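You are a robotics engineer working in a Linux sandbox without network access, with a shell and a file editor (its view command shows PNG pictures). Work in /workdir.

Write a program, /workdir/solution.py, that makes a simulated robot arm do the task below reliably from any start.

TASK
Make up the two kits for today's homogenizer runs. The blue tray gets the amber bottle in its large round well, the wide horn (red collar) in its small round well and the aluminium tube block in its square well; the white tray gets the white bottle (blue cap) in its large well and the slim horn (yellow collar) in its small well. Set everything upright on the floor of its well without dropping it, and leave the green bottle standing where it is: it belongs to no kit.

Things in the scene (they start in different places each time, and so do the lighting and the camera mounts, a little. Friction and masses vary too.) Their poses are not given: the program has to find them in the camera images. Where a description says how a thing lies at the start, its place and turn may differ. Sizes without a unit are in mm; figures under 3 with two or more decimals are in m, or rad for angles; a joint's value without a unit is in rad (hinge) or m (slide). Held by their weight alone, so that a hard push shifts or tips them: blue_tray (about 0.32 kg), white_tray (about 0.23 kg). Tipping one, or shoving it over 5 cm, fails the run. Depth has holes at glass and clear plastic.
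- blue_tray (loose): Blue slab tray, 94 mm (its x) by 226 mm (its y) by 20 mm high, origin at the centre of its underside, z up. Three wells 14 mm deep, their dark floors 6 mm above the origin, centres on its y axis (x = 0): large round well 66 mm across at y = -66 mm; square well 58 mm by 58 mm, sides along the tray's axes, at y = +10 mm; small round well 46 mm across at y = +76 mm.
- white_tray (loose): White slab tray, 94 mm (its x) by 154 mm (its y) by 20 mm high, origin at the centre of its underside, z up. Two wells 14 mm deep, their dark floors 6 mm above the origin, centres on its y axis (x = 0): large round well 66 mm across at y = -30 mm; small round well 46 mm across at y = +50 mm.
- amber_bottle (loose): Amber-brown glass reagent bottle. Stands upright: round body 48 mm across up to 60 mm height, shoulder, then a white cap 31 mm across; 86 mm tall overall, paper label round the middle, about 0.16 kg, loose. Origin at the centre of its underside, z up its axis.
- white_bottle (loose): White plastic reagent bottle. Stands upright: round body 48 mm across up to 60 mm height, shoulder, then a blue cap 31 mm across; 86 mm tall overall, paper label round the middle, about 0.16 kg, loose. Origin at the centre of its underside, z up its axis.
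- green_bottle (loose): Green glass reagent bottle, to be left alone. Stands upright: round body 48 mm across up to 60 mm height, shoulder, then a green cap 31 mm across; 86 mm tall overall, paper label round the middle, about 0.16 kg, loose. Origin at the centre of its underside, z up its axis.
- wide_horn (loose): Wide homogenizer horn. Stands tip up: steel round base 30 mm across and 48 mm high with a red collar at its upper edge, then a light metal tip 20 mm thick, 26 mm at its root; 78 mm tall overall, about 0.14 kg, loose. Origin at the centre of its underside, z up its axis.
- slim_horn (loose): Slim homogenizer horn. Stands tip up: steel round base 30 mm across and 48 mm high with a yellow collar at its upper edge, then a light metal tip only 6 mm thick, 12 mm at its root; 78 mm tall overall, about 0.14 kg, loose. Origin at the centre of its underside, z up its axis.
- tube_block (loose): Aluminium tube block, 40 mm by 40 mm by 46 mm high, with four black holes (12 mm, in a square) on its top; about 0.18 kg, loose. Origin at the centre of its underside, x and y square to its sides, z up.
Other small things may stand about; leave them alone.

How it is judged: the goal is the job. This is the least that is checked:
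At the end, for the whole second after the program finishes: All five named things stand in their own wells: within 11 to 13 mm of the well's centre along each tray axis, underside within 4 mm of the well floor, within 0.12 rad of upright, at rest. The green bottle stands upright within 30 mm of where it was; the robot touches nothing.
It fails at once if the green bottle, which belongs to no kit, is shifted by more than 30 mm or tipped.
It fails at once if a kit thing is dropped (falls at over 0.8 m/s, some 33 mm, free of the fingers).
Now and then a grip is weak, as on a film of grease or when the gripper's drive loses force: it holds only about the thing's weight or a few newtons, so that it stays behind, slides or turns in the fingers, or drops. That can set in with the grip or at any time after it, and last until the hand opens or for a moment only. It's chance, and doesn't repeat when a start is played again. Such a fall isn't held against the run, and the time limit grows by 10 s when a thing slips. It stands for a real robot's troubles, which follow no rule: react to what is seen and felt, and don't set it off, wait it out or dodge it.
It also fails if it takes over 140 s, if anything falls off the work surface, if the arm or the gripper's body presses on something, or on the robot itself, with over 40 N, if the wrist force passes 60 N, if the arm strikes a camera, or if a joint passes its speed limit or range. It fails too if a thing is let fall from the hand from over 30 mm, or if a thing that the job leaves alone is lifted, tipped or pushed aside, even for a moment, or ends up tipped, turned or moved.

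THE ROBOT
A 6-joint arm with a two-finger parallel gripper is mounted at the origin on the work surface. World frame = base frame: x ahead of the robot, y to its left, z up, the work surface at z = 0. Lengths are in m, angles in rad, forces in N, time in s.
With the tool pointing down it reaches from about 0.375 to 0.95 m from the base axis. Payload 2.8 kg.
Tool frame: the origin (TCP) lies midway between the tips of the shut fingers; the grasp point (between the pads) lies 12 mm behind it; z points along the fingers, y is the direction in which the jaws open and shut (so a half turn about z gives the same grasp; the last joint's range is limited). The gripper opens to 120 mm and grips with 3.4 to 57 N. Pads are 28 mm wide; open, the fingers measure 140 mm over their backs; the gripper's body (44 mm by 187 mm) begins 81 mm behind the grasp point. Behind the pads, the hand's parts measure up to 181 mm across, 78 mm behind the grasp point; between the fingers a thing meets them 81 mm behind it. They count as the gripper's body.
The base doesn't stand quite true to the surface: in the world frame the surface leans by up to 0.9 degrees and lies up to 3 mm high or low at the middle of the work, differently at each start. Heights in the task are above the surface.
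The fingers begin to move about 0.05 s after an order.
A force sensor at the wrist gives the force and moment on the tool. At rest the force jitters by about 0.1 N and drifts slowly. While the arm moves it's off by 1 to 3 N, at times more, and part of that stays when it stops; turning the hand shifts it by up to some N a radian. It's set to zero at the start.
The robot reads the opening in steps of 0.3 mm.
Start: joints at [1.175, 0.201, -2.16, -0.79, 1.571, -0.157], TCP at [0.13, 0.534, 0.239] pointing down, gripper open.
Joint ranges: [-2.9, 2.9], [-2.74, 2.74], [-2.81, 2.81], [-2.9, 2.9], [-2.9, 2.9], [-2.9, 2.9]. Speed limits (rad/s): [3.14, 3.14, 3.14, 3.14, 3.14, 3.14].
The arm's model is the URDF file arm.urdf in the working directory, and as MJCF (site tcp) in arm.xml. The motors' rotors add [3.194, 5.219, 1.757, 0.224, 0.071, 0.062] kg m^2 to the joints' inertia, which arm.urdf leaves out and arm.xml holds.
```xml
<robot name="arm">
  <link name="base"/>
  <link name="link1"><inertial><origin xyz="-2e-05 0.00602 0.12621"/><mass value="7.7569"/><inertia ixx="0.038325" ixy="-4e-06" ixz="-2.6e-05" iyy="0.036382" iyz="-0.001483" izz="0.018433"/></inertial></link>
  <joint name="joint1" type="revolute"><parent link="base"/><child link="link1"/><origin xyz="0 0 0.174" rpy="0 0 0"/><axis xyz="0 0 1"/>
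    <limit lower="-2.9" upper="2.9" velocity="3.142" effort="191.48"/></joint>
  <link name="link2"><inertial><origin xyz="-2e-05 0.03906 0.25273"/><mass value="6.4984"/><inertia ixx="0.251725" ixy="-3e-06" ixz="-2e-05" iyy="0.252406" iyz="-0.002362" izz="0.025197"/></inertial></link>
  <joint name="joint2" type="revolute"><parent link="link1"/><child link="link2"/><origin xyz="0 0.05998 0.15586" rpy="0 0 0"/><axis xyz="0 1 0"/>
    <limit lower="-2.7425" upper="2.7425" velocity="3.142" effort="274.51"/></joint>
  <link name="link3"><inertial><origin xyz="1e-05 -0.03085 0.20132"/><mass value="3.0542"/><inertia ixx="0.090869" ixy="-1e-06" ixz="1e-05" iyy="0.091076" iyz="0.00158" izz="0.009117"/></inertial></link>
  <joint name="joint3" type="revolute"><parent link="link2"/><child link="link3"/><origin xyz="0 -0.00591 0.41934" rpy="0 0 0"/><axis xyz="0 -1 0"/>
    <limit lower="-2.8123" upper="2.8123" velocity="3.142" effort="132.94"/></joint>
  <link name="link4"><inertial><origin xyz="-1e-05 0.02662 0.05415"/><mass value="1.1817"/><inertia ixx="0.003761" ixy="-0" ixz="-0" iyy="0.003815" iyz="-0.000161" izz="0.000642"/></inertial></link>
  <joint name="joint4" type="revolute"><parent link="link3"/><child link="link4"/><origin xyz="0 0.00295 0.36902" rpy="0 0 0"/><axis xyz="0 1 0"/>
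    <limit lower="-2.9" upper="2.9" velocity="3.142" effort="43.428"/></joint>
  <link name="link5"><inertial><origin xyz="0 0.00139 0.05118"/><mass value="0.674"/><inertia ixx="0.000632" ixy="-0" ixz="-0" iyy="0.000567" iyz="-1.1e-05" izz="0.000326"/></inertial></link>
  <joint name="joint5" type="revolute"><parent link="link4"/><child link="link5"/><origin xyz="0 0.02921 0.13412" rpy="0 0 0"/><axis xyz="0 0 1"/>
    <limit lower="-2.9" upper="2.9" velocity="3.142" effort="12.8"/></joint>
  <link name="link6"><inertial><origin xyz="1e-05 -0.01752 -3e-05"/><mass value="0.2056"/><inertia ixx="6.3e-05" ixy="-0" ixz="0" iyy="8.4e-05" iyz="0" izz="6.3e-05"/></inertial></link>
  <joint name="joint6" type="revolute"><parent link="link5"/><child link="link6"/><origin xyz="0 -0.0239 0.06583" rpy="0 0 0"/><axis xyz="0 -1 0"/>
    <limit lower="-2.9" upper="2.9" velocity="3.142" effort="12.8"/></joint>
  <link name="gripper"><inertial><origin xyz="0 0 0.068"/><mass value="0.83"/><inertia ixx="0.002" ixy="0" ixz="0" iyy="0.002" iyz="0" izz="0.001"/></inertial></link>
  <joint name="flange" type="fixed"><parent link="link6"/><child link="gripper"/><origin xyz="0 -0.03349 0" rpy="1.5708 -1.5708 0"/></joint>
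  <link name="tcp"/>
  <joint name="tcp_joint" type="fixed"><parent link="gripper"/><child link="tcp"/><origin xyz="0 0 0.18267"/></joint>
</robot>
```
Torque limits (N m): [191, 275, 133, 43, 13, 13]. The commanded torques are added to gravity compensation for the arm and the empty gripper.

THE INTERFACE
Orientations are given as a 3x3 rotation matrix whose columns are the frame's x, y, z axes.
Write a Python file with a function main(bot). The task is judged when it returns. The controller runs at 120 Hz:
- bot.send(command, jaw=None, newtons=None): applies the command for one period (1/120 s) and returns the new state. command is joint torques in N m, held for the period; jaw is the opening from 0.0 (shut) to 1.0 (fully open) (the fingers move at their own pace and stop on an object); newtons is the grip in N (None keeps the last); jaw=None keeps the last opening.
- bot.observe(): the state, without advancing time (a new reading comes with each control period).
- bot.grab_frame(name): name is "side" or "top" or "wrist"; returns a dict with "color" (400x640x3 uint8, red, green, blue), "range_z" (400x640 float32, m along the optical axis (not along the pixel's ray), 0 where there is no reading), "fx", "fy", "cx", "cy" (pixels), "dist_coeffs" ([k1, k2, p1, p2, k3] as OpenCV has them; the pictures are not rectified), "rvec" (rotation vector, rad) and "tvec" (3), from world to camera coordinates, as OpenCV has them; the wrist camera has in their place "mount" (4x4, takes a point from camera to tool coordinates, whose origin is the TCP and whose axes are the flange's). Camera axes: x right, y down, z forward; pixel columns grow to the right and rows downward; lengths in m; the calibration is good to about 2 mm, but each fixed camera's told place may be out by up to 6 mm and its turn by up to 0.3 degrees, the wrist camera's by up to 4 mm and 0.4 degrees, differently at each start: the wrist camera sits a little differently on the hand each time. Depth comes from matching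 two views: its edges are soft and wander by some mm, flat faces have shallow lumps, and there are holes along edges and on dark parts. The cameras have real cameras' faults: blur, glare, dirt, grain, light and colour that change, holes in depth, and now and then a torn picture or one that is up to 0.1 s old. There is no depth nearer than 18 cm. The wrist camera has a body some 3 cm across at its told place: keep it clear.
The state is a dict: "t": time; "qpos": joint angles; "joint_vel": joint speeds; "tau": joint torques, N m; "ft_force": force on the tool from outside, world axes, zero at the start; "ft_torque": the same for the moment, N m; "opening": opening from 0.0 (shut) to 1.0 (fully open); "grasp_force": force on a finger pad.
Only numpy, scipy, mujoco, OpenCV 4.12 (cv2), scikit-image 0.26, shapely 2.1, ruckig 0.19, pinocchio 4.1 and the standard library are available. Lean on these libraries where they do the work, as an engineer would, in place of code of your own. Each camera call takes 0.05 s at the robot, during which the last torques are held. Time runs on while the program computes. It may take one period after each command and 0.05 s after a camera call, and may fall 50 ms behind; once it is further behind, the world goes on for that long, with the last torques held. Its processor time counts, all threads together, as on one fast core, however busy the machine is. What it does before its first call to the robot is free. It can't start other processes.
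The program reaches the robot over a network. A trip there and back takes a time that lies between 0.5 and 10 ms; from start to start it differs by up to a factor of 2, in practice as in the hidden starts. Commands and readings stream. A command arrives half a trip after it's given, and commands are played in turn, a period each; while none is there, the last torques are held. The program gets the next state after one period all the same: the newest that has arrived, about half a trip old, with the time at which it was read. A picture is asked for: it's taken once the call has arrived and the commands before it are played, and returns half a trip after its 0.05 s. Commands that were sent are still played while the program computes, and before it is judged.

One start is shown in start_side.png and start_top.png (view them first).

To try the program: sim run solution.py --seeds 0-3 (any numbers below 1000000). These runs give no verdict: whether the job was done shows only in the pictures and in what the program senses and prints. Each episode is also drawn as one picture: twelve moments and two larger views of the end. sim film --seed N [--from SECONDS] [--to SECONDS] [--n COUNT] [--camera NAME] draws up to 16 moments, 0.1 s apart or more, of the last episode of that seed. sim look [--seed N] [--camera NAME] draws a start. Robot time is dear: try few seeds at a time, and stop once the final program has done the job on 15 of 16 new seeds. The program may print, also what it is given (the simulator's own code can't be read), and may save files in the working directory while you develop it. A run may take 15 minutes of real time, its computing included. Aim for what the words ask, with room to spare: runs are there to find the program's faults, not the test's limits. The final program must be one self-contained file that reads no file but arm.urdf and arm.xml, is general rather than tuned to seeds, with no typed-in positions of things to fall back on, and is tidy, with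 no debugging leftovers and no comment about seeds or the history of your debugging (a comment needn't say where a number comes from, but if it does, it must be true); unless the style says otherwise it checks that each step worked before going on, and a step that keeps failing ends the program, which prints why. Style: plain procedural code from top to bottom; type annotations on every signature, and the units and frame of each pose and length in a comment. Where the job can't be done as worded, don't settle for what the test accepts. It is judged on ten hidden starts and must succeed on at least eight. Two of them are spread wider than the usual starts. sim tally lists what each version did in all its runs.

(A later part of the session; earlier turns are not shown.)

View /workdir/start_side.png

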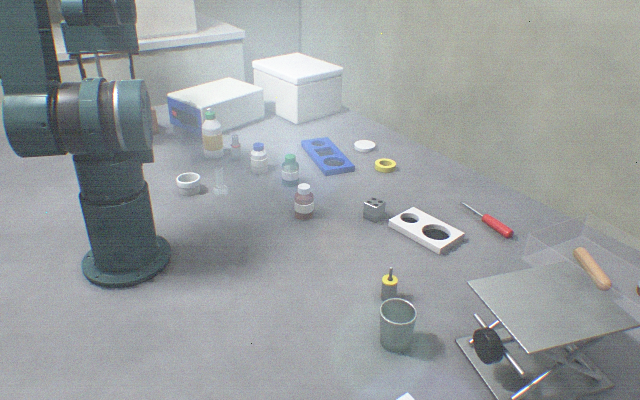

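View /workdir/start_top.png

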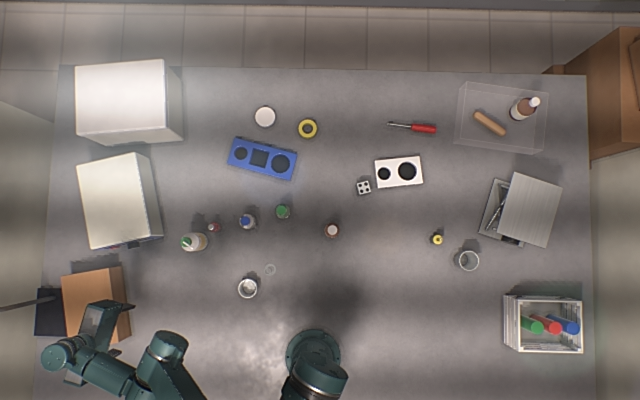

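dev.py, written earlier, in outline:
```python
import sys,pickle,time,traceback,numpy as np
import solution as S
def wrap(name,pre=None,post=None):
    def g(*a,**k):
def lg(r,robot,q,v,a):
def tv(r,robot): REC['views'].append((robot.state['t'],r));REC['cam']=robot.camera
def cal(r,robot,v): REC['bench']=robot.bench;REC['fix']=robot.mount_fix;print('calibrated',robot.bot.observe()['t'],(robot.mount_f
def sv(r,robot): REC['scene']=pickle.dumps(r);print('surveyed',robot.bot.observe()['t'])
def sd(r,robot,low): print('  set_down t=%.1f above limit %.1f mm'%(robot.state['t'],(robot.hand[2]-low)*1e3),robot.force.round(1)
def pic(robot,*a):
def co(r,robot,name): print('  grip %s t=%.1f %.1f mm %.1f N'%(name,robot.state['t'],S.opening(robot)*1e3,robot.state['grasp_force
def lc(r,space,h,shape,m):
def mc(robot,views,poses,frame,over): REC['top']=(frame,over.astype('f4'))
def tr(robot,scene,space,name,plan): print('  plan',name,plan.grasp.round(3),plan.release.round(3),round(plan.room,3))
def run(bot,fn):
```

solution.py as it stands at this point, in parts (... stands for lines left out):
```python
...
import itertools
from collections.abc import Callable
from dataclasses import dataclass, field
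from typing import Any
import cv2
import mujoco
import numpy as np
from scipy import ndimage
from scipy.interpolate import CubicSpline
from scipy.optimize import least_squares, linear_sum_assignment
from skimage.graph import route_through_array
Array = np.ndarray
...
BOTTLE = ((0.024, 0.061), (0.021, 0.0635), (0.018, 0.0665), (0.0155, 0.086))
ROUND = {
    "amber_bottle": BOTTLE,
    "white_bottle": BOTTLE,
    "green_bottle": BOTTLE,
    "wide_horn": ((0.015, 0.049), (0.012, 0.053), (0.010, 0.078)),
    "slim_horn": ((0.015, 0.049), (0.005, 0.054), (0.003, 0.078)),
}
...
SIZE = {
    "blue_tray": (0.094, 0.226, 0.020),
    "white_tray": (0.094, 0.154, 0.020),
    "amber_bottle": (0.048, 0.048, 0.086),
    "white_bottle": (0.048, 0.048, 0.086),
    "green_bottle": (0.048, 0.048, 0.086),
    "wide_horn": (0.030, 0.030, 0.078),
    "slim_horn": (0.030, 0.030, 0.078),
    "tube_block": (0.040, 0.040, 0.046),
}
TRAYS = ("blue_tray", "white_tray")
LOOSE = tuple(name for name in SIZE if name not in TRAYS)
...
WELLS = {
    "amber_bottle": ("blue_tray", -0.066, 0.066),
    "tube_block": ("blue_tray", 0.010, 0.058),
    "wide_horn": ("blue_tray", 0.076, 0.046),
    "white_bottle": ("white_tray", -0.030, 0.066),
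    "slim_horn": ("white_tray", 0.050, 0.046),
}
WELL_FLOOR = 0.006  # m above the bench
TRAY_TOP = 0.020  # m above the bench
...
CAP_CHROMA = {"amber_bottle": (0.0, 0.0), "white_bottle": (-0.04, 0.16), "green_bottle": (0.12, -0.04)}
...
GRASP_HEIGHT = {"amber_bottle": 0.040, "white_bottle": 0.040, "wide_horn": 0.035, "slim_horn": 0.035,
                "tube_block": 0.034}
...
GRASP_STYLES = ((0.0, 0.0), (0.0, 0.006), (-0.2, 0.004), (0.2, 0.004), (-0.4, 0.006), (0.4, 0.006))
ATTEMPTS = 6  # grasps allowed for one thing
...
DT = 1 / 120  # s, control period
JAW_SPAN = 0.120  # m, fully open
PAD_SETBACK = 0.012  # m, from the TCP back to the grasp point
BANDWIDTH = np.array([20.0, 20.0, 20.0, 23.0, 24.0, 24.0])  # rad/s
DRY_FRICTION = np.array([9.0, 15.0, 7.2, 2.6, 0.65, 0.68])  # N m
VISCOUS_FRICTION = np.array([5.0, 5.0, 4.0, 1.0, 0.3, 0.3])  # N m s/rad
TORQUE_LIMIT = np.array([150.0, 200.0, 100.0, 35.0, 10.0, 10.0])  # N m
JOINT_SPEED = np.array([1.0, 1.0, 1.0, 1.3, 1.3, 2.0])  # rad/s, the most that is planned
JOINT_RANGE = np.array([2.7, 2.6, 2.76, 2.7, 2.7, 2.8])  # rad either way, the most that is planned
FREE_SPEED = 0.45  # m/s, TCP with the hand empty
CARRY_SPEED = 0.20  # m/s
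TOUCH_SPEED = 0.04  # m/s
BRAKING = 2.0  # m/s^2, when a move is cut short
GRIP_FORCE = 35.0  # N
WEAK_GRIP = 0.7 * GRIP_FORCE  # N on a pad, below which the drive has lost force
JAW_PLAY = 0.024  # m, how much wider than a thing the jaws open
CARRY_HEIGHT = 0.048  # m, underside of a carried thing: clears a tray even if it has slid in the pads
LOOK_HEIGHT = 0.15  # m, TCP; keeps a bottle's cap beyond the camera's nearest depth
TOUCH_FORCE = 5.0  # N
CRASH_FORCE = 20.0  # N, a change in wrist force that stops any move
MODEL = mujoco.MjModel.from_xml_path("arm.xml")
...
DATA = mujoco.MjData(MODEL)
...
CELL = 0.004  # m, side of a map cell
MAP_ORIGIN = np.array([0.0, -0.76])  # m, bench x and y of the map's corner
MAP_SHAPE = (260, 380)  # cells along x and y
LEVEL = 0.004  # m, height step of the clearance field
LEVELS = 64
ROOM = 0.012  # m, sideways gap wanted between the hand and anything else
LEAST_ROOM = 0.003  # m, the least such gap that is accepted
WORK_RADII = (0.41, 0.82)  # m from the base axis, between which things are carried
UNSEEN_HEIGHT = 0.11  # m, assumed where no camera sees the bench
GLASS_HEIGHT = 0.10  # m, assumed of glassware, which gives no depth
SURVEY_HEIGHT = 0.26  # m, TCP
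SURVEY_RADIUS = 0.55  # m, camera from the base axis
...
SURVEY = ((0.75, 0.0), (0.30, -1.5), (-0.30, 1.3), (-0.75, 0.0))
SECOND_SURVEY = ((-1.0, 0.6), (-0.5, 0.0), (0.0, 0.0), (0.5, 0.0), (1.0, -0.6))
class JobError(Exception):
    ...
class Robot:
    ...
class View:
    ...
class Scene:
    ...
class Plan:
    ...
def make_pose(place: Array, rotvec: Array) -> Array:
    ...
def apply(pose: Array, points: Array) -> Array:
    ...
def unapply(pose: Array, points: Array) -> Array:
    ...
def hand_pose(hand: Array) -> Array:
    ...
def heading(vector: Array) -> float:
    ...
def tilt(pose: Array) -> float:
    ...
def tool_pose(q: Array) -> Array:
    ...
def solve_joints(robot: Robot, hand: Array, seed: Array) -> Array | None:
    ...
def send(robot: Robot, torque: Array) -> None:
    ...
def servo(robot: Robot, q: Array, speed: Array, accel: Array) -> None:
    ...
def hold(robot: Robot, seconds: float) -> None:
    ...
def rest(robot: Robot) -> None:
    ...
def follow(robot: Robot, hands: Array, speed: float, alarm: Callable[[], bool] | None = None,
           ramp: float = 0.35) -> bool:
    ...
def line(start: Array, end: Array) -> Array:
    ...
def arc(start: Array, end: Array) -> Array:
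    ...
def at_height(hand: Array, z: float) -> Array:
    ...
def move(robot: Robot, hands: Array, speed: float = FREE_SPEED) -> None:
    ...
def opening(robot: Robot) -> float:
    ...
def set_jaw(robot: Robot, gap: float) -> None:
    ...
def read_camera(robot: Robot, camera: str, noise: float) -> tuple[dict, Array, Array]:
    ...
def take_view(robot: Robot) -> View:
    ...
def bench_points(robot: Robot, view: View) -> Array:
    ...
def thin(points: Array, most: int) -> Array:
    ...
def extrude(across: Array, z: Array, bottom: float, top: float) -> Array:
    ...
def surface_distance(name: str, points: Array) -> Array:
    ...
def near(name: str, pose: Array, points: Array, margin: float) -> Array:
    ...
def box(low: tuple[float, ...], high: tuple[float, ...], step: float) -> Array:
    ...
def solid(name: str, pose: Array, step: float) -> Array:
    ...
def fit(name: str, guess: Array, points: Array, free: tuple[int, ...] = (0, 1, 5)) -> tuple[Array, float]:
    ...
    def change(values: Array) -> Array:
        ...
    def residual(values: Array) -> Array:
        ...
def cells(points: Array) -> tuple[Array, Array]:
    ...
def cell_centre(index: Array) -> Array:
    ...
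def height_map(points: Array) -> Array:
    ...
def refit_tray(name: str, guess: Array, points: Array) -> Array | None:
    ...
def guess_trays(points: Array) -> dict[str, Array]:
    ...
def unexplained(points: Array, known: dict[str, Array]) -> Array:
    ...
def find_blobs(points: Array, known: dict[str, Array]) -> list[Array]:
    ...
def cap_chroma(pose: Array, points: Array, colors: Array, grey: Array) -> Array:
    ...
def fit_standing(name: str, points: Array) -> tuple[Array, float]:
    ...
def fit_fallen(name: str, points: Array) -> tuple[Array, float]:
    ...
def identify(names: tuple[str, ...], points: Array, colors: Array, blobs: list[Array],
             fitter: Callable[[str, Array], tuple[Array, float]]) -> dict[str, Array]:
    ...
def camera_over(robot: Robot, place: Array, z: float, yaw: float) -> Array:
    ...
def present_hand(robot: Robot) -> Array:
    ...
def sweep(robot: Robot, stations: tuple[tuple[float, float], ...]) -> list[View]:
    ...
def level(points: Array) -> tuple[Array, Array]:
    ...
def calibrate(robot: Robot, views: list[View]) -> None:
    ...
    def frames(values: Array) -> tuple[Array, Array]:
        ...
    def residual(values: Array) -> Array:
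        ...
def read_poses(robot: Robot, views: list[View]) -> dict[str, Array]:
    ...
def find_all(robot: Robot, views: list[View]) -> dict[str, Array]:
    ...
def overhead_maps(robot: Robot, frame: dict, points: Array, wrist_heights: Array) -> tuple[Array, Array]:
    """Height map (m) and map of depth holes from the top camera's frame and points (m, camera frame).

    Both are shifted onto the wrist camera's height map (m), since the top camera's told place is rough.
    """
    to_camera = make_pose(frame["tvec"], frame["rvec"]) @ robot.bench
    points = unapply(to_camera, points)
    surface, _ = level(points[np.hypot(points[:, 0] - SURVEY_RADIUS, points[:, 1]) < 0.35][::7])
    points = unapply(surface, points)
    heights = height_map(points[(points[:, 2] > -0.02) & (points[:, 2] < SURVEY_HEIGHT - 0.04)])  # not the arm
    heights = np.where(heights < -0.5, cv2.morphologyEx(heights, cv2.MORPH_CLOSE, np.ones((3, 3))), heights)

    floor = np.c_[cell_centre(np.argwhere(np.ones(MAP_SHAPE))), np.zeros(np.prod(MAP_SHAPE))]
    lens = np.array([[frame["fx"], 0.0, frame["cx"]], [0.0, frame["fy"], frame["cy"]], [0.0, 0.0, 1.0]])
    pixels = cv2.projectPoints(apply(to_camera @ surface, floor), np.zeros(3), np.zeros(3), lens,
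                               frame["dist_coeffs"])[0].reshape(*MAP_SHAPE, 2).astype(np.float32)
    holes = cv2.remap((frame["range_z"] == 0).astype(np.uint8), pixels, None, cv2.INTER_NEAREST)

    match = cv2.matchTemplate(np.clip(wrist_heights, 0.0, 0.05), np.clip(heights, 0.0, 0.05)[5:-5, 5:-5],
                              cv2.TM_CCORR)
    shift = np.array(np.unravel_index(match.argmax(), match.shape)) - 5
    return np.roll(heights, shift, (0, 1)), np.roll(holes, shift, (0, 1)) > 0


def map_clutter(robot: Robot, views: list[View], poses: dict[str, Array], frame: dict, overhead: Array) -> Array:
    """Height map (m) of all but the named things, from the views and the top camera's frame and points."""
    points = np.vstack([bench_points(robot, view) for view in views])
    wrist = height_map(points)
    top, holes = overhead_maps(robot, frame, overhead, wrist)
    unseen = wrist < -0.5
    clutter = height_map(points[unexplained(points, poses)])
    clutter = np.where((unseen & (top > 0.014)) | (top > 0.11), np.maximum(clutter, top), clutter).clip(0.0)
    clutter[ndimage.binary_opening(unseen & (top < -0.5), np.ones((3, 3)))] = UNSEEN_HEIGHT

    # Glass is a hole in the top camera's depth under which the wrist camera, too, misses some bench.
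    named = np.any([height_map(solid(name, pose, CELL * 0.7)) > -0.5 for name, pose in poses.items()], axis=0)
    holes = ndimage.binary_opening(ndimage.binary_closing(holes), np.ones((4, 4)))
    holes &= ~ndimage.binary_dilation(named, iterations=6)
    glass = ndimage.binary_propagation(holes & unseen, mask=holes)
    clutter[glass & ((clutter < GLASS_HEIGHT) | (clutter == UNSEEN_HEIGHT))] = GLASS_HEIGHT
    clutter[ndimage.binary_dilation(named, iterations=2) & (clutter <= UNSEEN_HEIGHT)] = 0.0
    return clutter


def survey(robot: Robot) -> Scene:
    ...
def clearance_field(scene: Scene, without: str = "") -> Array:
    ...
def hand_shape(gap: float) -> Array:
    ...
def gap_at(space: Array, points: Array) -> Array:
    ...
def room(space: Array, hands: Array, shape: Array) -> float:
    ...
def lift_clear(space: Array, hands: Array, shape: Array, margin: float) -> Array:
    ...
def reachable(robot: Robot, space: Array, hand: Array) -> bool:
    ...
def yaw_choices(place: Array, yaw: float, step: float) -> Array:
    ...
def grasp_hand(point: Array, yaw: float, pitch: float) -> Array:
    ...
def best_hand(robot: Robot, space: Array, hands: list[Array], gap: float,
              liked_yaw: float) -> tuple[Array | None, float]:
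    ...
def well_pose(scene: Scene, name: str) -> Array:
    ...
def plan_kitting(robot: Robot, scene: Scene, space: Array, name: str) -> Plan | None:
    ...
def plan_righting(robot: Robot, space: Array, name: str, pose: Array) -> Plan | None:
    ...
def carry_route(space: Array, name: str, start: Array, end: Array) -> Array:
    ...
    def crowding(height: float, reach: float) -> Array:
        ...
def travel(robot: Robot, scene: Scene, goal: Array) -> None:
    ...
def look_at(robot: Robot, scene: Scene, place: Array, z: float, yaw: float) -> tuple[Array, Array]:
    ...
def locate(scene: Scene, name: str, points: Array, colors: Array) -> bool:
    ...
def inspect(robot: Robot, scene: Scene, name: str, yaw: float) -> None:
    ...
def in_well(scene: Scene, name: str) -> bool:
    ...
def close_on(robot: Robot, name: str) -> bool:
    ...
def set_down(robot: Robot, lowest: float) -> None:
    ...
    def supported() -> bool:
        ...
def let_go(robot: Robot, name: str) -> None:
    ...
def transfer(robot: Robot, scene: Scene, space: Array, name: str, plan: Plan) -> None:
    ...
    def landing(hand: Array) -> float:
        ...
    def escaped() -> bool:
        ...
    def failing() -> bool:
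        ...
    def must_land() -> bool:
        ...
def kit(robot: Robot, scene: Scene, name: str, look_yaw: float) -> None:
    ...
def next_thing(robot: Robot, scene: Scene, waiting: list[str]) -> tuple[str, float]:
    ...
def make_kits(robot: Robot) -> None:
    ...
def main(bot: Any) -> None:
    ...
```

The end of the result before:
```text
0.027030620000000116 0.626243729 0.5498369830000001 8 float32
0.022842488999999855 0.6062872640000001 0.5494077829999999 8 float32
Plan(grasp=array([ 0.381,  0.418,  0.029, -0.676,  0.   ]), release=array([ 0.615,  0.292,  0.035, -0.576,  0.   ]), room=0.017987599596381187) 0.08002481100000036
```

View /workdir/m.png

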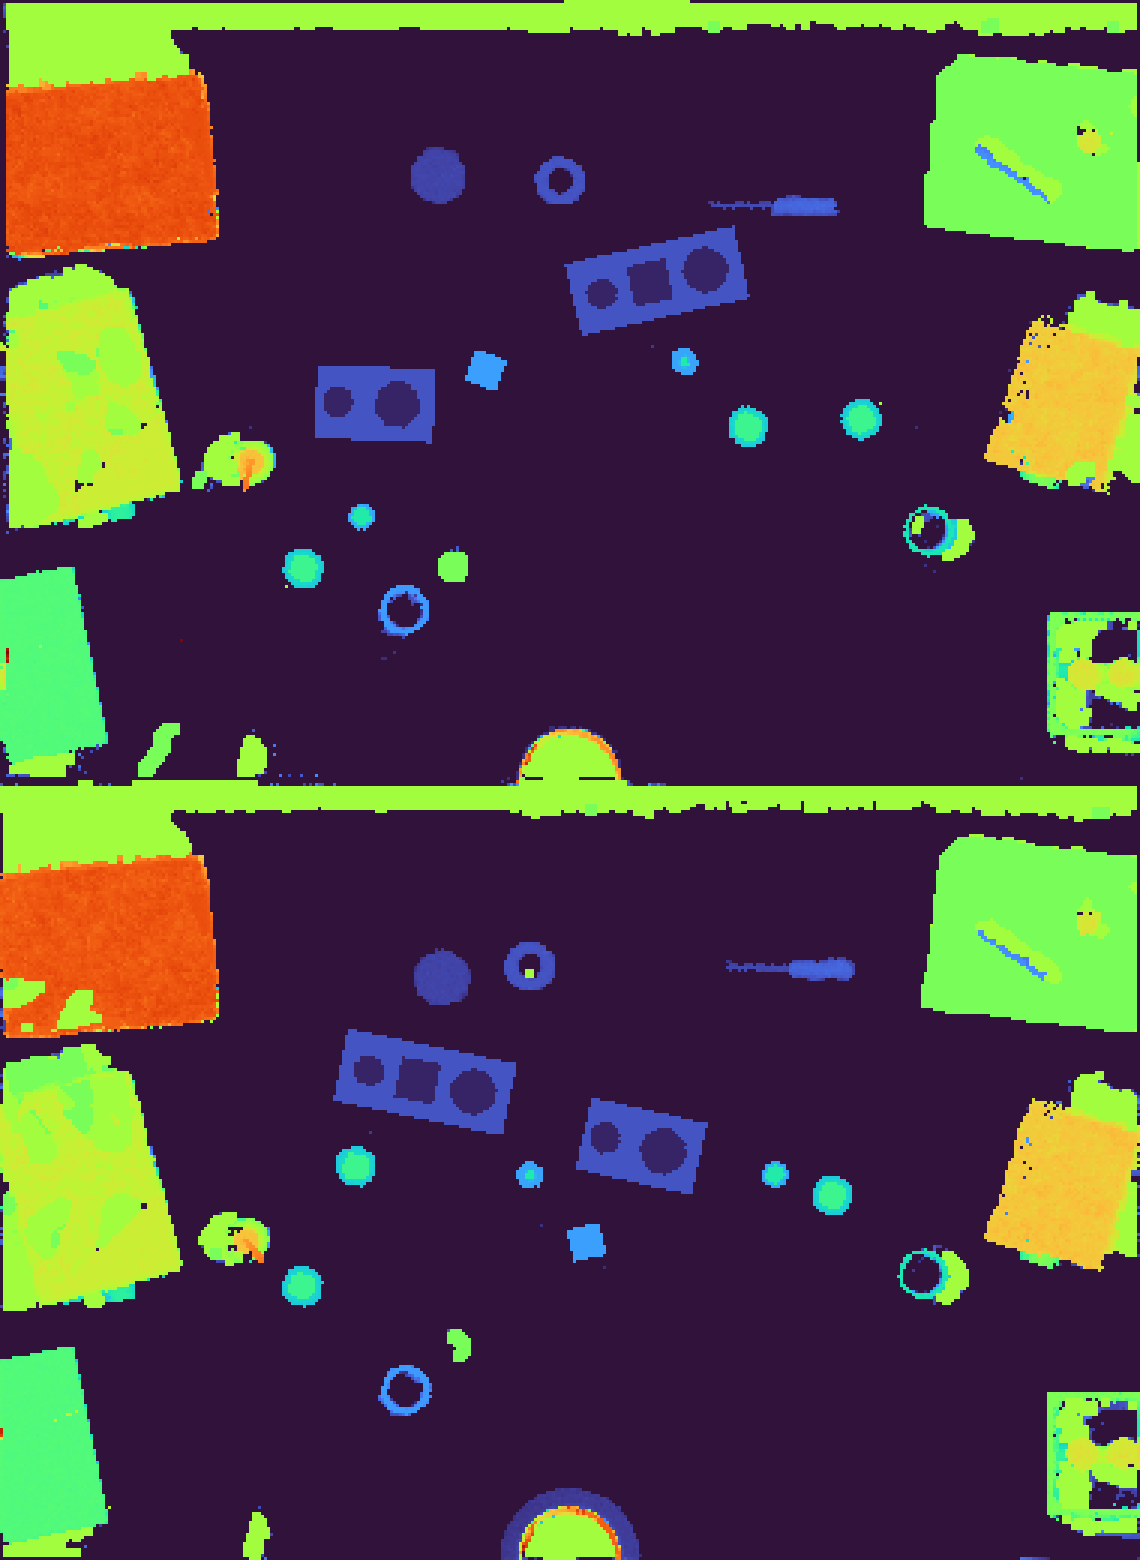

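```bash
cd /workdir; cat > edl.py <<'E'
s=open('solution.py').read()
def rep(a,b):
    global s
    assert s.count(a)==1,(s.count(a),a); s=s.replace(a,b)
def between(a,b,new):
    global s
    i=s.index(a);j=s.index(b,i);s=s[:i]+new+s[j:]
def save(): open('solution.py','w').write(s)
E
python - <<'E'
from edl import *
rep('''    heights = np.where(heights < -0.5, cv2.morphologyEx(heights, cv2.MORPH_CLOSE, np.ones((3, 3))), heights)
''','''    heights = np.where(heights < -0.5, ndimage.grey_closing(heights, 3), heights)
    heights = ndimage.grey_opening(heights, 2)  # removes stray specks
''')
rep('''ndimage.binary_closing(holes), np.ones((4, 4)))''','''ndimage.binary_closing(holes, np.ones((3, 3))), np.ones((4, 4)))''')
rep('''    glass = ndimage.binary_propagation(holes & unseen, mask=holes)
''','''    glass = ndimage.binary_dilation(ndimage.binary_propagation(holes & unseen, mask=holes))
''')
save()
E
cat > dev_fall.py <<'E'
import sys;sys.path.insert(0,'/workdir')
from dev import *
def lay(robot,scene,name,az):
    S.inspect(robot,scene,name,S.heading(scene.poses[name][:,3]))
    space=S.clearance_field(scene,name);pose=scene.poses[name]
    spots=S.cell_centre(np.argwhere(space[2,::4,::4]>.075)*4);spots=spots[np.abs(np.hypot(*spots.T)-.55)<.1]
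    for spot in spots[np.argsort(np.linalg.norm(spots-pose[:2,3],axis=1))][::5]:
        L=S.make_pose([0,0,0],[0,0,az])@S.make_pose([0,0,0],[0,np.pi/2,0]);L[:3,3]=np.r_[spot,S.SIZE[name][0]/2]-L[:3,2]*.04
        p=S.plan_righting(robot,space,name,L)
        if p is None: continue
        pt=pose[:3,3]+[0,0,S.GRASP_HEIGHT[name]]
        rise=S.apply(S.hand_pose(p.grasp),np.array([0,0,-.012]))[2]-S.SIZE[name][0]/2
        hs=[S.grasp_hand(pt,y,p.release[4]) for y in S.yaw_choices(pt,0,.3)]
        hs=[h+np.r_[-np.sign(p.release[4])*rise*np.array([np.cos(h[3]),np.sin(h[3])]),0,0,0] for h in hs]
        g,room=S.best_hand(robot,space,hs,S.SIZE[name][0]+S.JAW_PLAY,0)
        if g is None: continue
        print('LAY',name,az);S.transfer(robot,scene,space,name,S.Plan(g,p.grasp,min(room,p.room)))
        scene.poses[name]=S.make_pose([*spot,0],[0,0,0]);return
    print('cannot lay',name)
def main(bot):
    k0=S.kit;rng=np.random.default_rng(int(abs(bot.grab_frame('top')['tvec'][1])*1e6));todo=list(rng.permutation(['amber_bottle','white_bottle']))[:1]+['wide_horn','slim_horn']
    def kit(robot,scene,name,yaw):
        if name in todo: todo.remove(name);lay(robot,scene,name,rng.uniform(-3.14,3.14))
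        k0(robot,scene,name,yaw)
    S.kit=kit
    run(bot,S.main)
E
time sim run dev_fall.py --seeds 5-6
```

```text
seed 5: ran (72.99 s, 3.05 s of it while the program computed)
  peaks (forces smoothed over 0.04 s; joint_speed as a share of its limit): {'wrist_N': 8.95, 'joint_speed': 0.65}
  printed:
    tag 06877
    calibrated 7.5333 [-3.5 -1.1 -0.2]
    surveyed 7.975
      plan tube_block [ 0.498 -0.368  0.022 -0.167  0.   ] [ 0.656 -0.061  0.028 -0.107  0.   ] 0.1
      carry z 0.070 (+0.00) len 0.36
      grip tube_block t=11.2 40.6 mm 33.9 N [ 2.2 -1.2  0.4]
      set_down t=16.1 above limit 3.6 mm [-2.3 -0.4  7.4]
    tube_block stands in its well, off by [1.  0.4 0.3] mm, at t = 18.2 s
    LAY wide_horn -0.8138110298576646
      plan wide_horn [ 0.506 -0.09   0.027 -2.7    0.785] [ 0.505 -0.124  0.015 -0.814 -0.785] 0.018
      carry z 0.064 (+0.00) len 0.04
      grip wide_horn t=23.1 29.2 mm 35.0 N [ 2.4 -2.1 -0.3]
      set_down t=28.2 above limit 4.6 mm [ 4.  -4.4  2.3]
    wide_horn has fallen: standing it up
      plan wide_horn [ 0.506 -0.125  0.014 -0.811 -0.783] [ 0.518 -0.111  0.027  1.047  0.783] 0.032
      carry z 0.075 (+0.00) len 0.02
      grip wide_horn t=34.0 29.5 mm 35.0 N [ 3.8 -3.8 -1.5]
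      set_down t=39.1 above limit 4.6 mm [-0.9 -2.6  4.8]
      plan wide_horn [ 0.518 -0.112  0.023  1.075  0.   ] [0.663 0.005 0.029 1.291 0.   ] 0.024
      carry z 0.071 (+0.00) len 0.24
      grip wide_horn t=43.6 29.5 mm 35.0 N [ 0.4 -0.3  0.1]
      set_down t=47.7 above limit 3.9 mm [-1.9 -0.1  3.8]
    wide_horn stands in its well, off by [1.  1.2 0.3] mm, at t = 49.8 s
      plan white_bottle [ 0.438 -0.052  0.028  1.156  0.   ] [0.597 0.215 0.034 1.169 0.   ] 0.067
      carry z 0.076 (+0.00) len 0.33
      grip white_bottle t=53.0 47.2 mm 35.0 N [ 0.3 -0.5  0.1]
      set_down t=57.6 above limit 3.9 mm [-1.2 -0.7  1.8]
    white_bottle stands in its well, off by [0.9 0.7 0.4] mm, at t = 59.7 s
    LAY amber_bottle 2.8194702662712623
      plan amber_bottle [ 0.451  0.261  0.032 -0.6   -0.785] [ 0.394  0.295  0.016 -0.322  0.785] 0.021
      carry z 0.065 (+0.00) len 0.07
      grip amber_bottle t=63.7 47.2 mm 35.0 N [ 3.4 -2.9 -1.3]
      set_down t=68.2 above limit 4.9 mm [-0.8 -1.2  5.1]
    amber_bottle has fallen: standing it up
    stopped: the hand has no room to move amber_bottle
seed 6: stopped at 130.82 s: the program stopped with an error, or used up its computing time (130.82 s, 3.99 s of it while the program computed)
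  peaks (forces smoothed over 0.04 s; joint_speed as a share of its limit): {'wrist_N': 9.5, 'joint_speed': 0.64}
  printed:
    Traceback (most recent call last):
      File "/workdir/dev_fall.py", line 26, in main
        run(bot,S.main)
        ~~~^^^^^^^^^^^^
      File "/workdir/dev.py", line 41, in run
        pickle.dump(REC,open(f'data/r{tag}.pkl','wb'))
        ~~~~~~~~~~~^^^^^^^^^^^^^^^^^^^^^^^^^^^^^^^^^^^
    OSError: [Errno 27] File too large
    tag 14279
    calibrated 7.5583 [-0.5 -1.   0. ]
    surveyed 7.9833
      plan tube_block [ 0.403 -0.175  0.022 -0.859  0.   ] [ 0.624  0.292  0.028 -0.062  0.   ] 0.065
      carry z 0.070 (+0.00) len 0.67
      grip tube_block t=11.3 40.0 mm 35.0 N [ 0.2 -4.6 -0.3]
      set_down t=17.5 above limit 7.2 mm [-0.  -3.   2.3]
    tube_block stands in its well, off by [ 0.3 -0.4 -0.1] mm, at t = 19.5 s
      plan amber_bottle [0.367 0.239 0.028 0.038 0.   ] [0.619 0.216 0.034 1.157 0.   ] 0.032
      carry z 0.076 (+0.00) len 0.31
      grip amber_bottle t=22.9 47.5 mm 35.0 N [ 1.2 -2.6 -0.2]
      set_down t=27.5 above limit 2.9 mm [-3.5 -0.6  6.8]
    amber_bottle stands in its well, off by [-0.1  0.4 -0.1] mm, at t = 29.5 s
    LAY slim_horn 1.9931878400554566
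      plan slim_horn [ 0.54   0.099  0.028 -0.3   -1.021] [ 0.487  0.016  0.013 -1.148  0.55 ] 0.027
      carry z 0.062 (+0.00) len 0.10
      grip slim_horn t=33.8 29.2 mm 35.0 N [-0.6 -2.7 -1.4]
      set_down t=38.9 above limit 0.0 mm [-0.2 -5.   2.5]
    slim_horn has fallen: standing it up
      plan slim_horn [ 0.489  0.011  0.012 -1.145  0.549] [ 0.472  0.042  0.029  0.    -1.02 ] 0.032
      carry z 0.077 (+0.00) len 0.04
      grip slim_horn t=45.5 29.2 mm 35.0 N [ 0.  -4.5  1.2]
      set_down t=50.6 above limit 0.0 mm [-0.1 -2.6 -3. ]
      plan slim_horn [0.47  0.042 0.022 0.072 0.   ] [ 0.677 -0.104  0.029  0.089  0.   ] 0.056
      carry z 0.071 (+0.00) len 0.28
      grip slim_horn t=55.9 29.5 mm 35.0 N [ 1.5 -2.7 -0.1]
      set_down t=60.2 above limit 2.9 mm [ 0.3 -1.8  2. ]
    slim_horn stands in its well, off by [ 0.3  1.5 -0.6] mm, at t = 62.3 s
    LAY white_bottle -0.6075566295192107
      plan white_bottle [ 0.507 -0.072  0.031  0.6    0.785] [ 0.491 -0.065  0.016 -0.608 -0.785] 0.05
      carry z 0.063 (+0.00) len 0.02
      grip white_bottle t=66.5 47.2 mm 35.0 N [ 0.7 -1.1  1.6]
      set_down t=71.7 above limit 0.0 mm [-0.4 -3.  -2.4]
    white_bottle has fallen: standing it up
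      plan white_bottle [ 0.489 -0.062  0.015 -0.611 -0.787] [ 0.489 -0.05   0.032  0.524  0.787] 0.051
      carry z 0.080 (+0.00) len 0.01
      grip white_bottle t=77.6 47.2 mm 35.0 N [-0.5 -3.4 -1.1]
      set_down t=83.0 above limit 0.0 mm [ 0.6 -1.4  4.7]
      plan white_bottle [ 0.485 -0.052  0.028  0.533  0.   ] [ 0.671 -0.184  0.034  0.606  0.   ] 0.024
      carry z 0.076 (+0.00) len 0.23
      grip white_bottle t=87.9 47.2 mm 31.8 N [ 1.3 -1.   0. ]
      set_down t=92.0 above limit 0.8 mm [-0.9  0.5  4.6]
    white_bottle stands in its well, off by [ 0.7  0.2 -0.4] mm, at t = 94.1 s
    LAY wide_horn 1.5629743432264172
      plan wide_horn [ 0.576 -0.246  0.028 -1.5   -1.021] [ 0.546 -0.257  0.013 -1.579  0.55 ] 0.011
      carry z 0.063 (+0.00) len 0.03
      grip wide_horn t=98.2 29.2 mm 35.0 N [-1.4 -2.6 -1.5]
      set_down t=102.8 above limit 0.0 mm [-1.2 -4.6  0.3]
    wide_horn has fallen: standing it up
      plan wide_horn [ 0.545 -0.264  0.014 -1.581  0.784] [ 0.546 -0.238  0.027 -1.571 -0.784] 0.006
      carry z 0.075 (+0.00) len 0.03
      grip wide_horn t=109.2 29.2 mm 35.0 N [-1.5 -4.6  1.9]
      set_down t=113.7 above limit 0.0 mm [-1.3 -3.6 -2.7]
      plan wide_horn [ 0.546 -0.234  0.023 -1.594  0.   ] [ 0.629  0.357  0.029 -1.627  0.   ] 0.031
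      carry z 0.071 (+0.00) len 0.70
      grip wide_horn t=118.4 29.5 mm 35.0 N [-1.8 -4.3  0.1]
      set_down t=124.9 above limit 2.8 mm [-4.1 -5.8  5.4]
    wide_horn stands in its well, off by [ 1.  -0.6 -0.3] mm, at t = 127.0 s
    both kits are made up at t = 130.8 s
seed 5 drawn, picture: /workdir/pics/film_14_5.png
seed 6 drawn, picture: /workdir/pics/film_14_6.png
2 run

real	1m55.166s
user	0m0.022s
sys	0m0.007s
```

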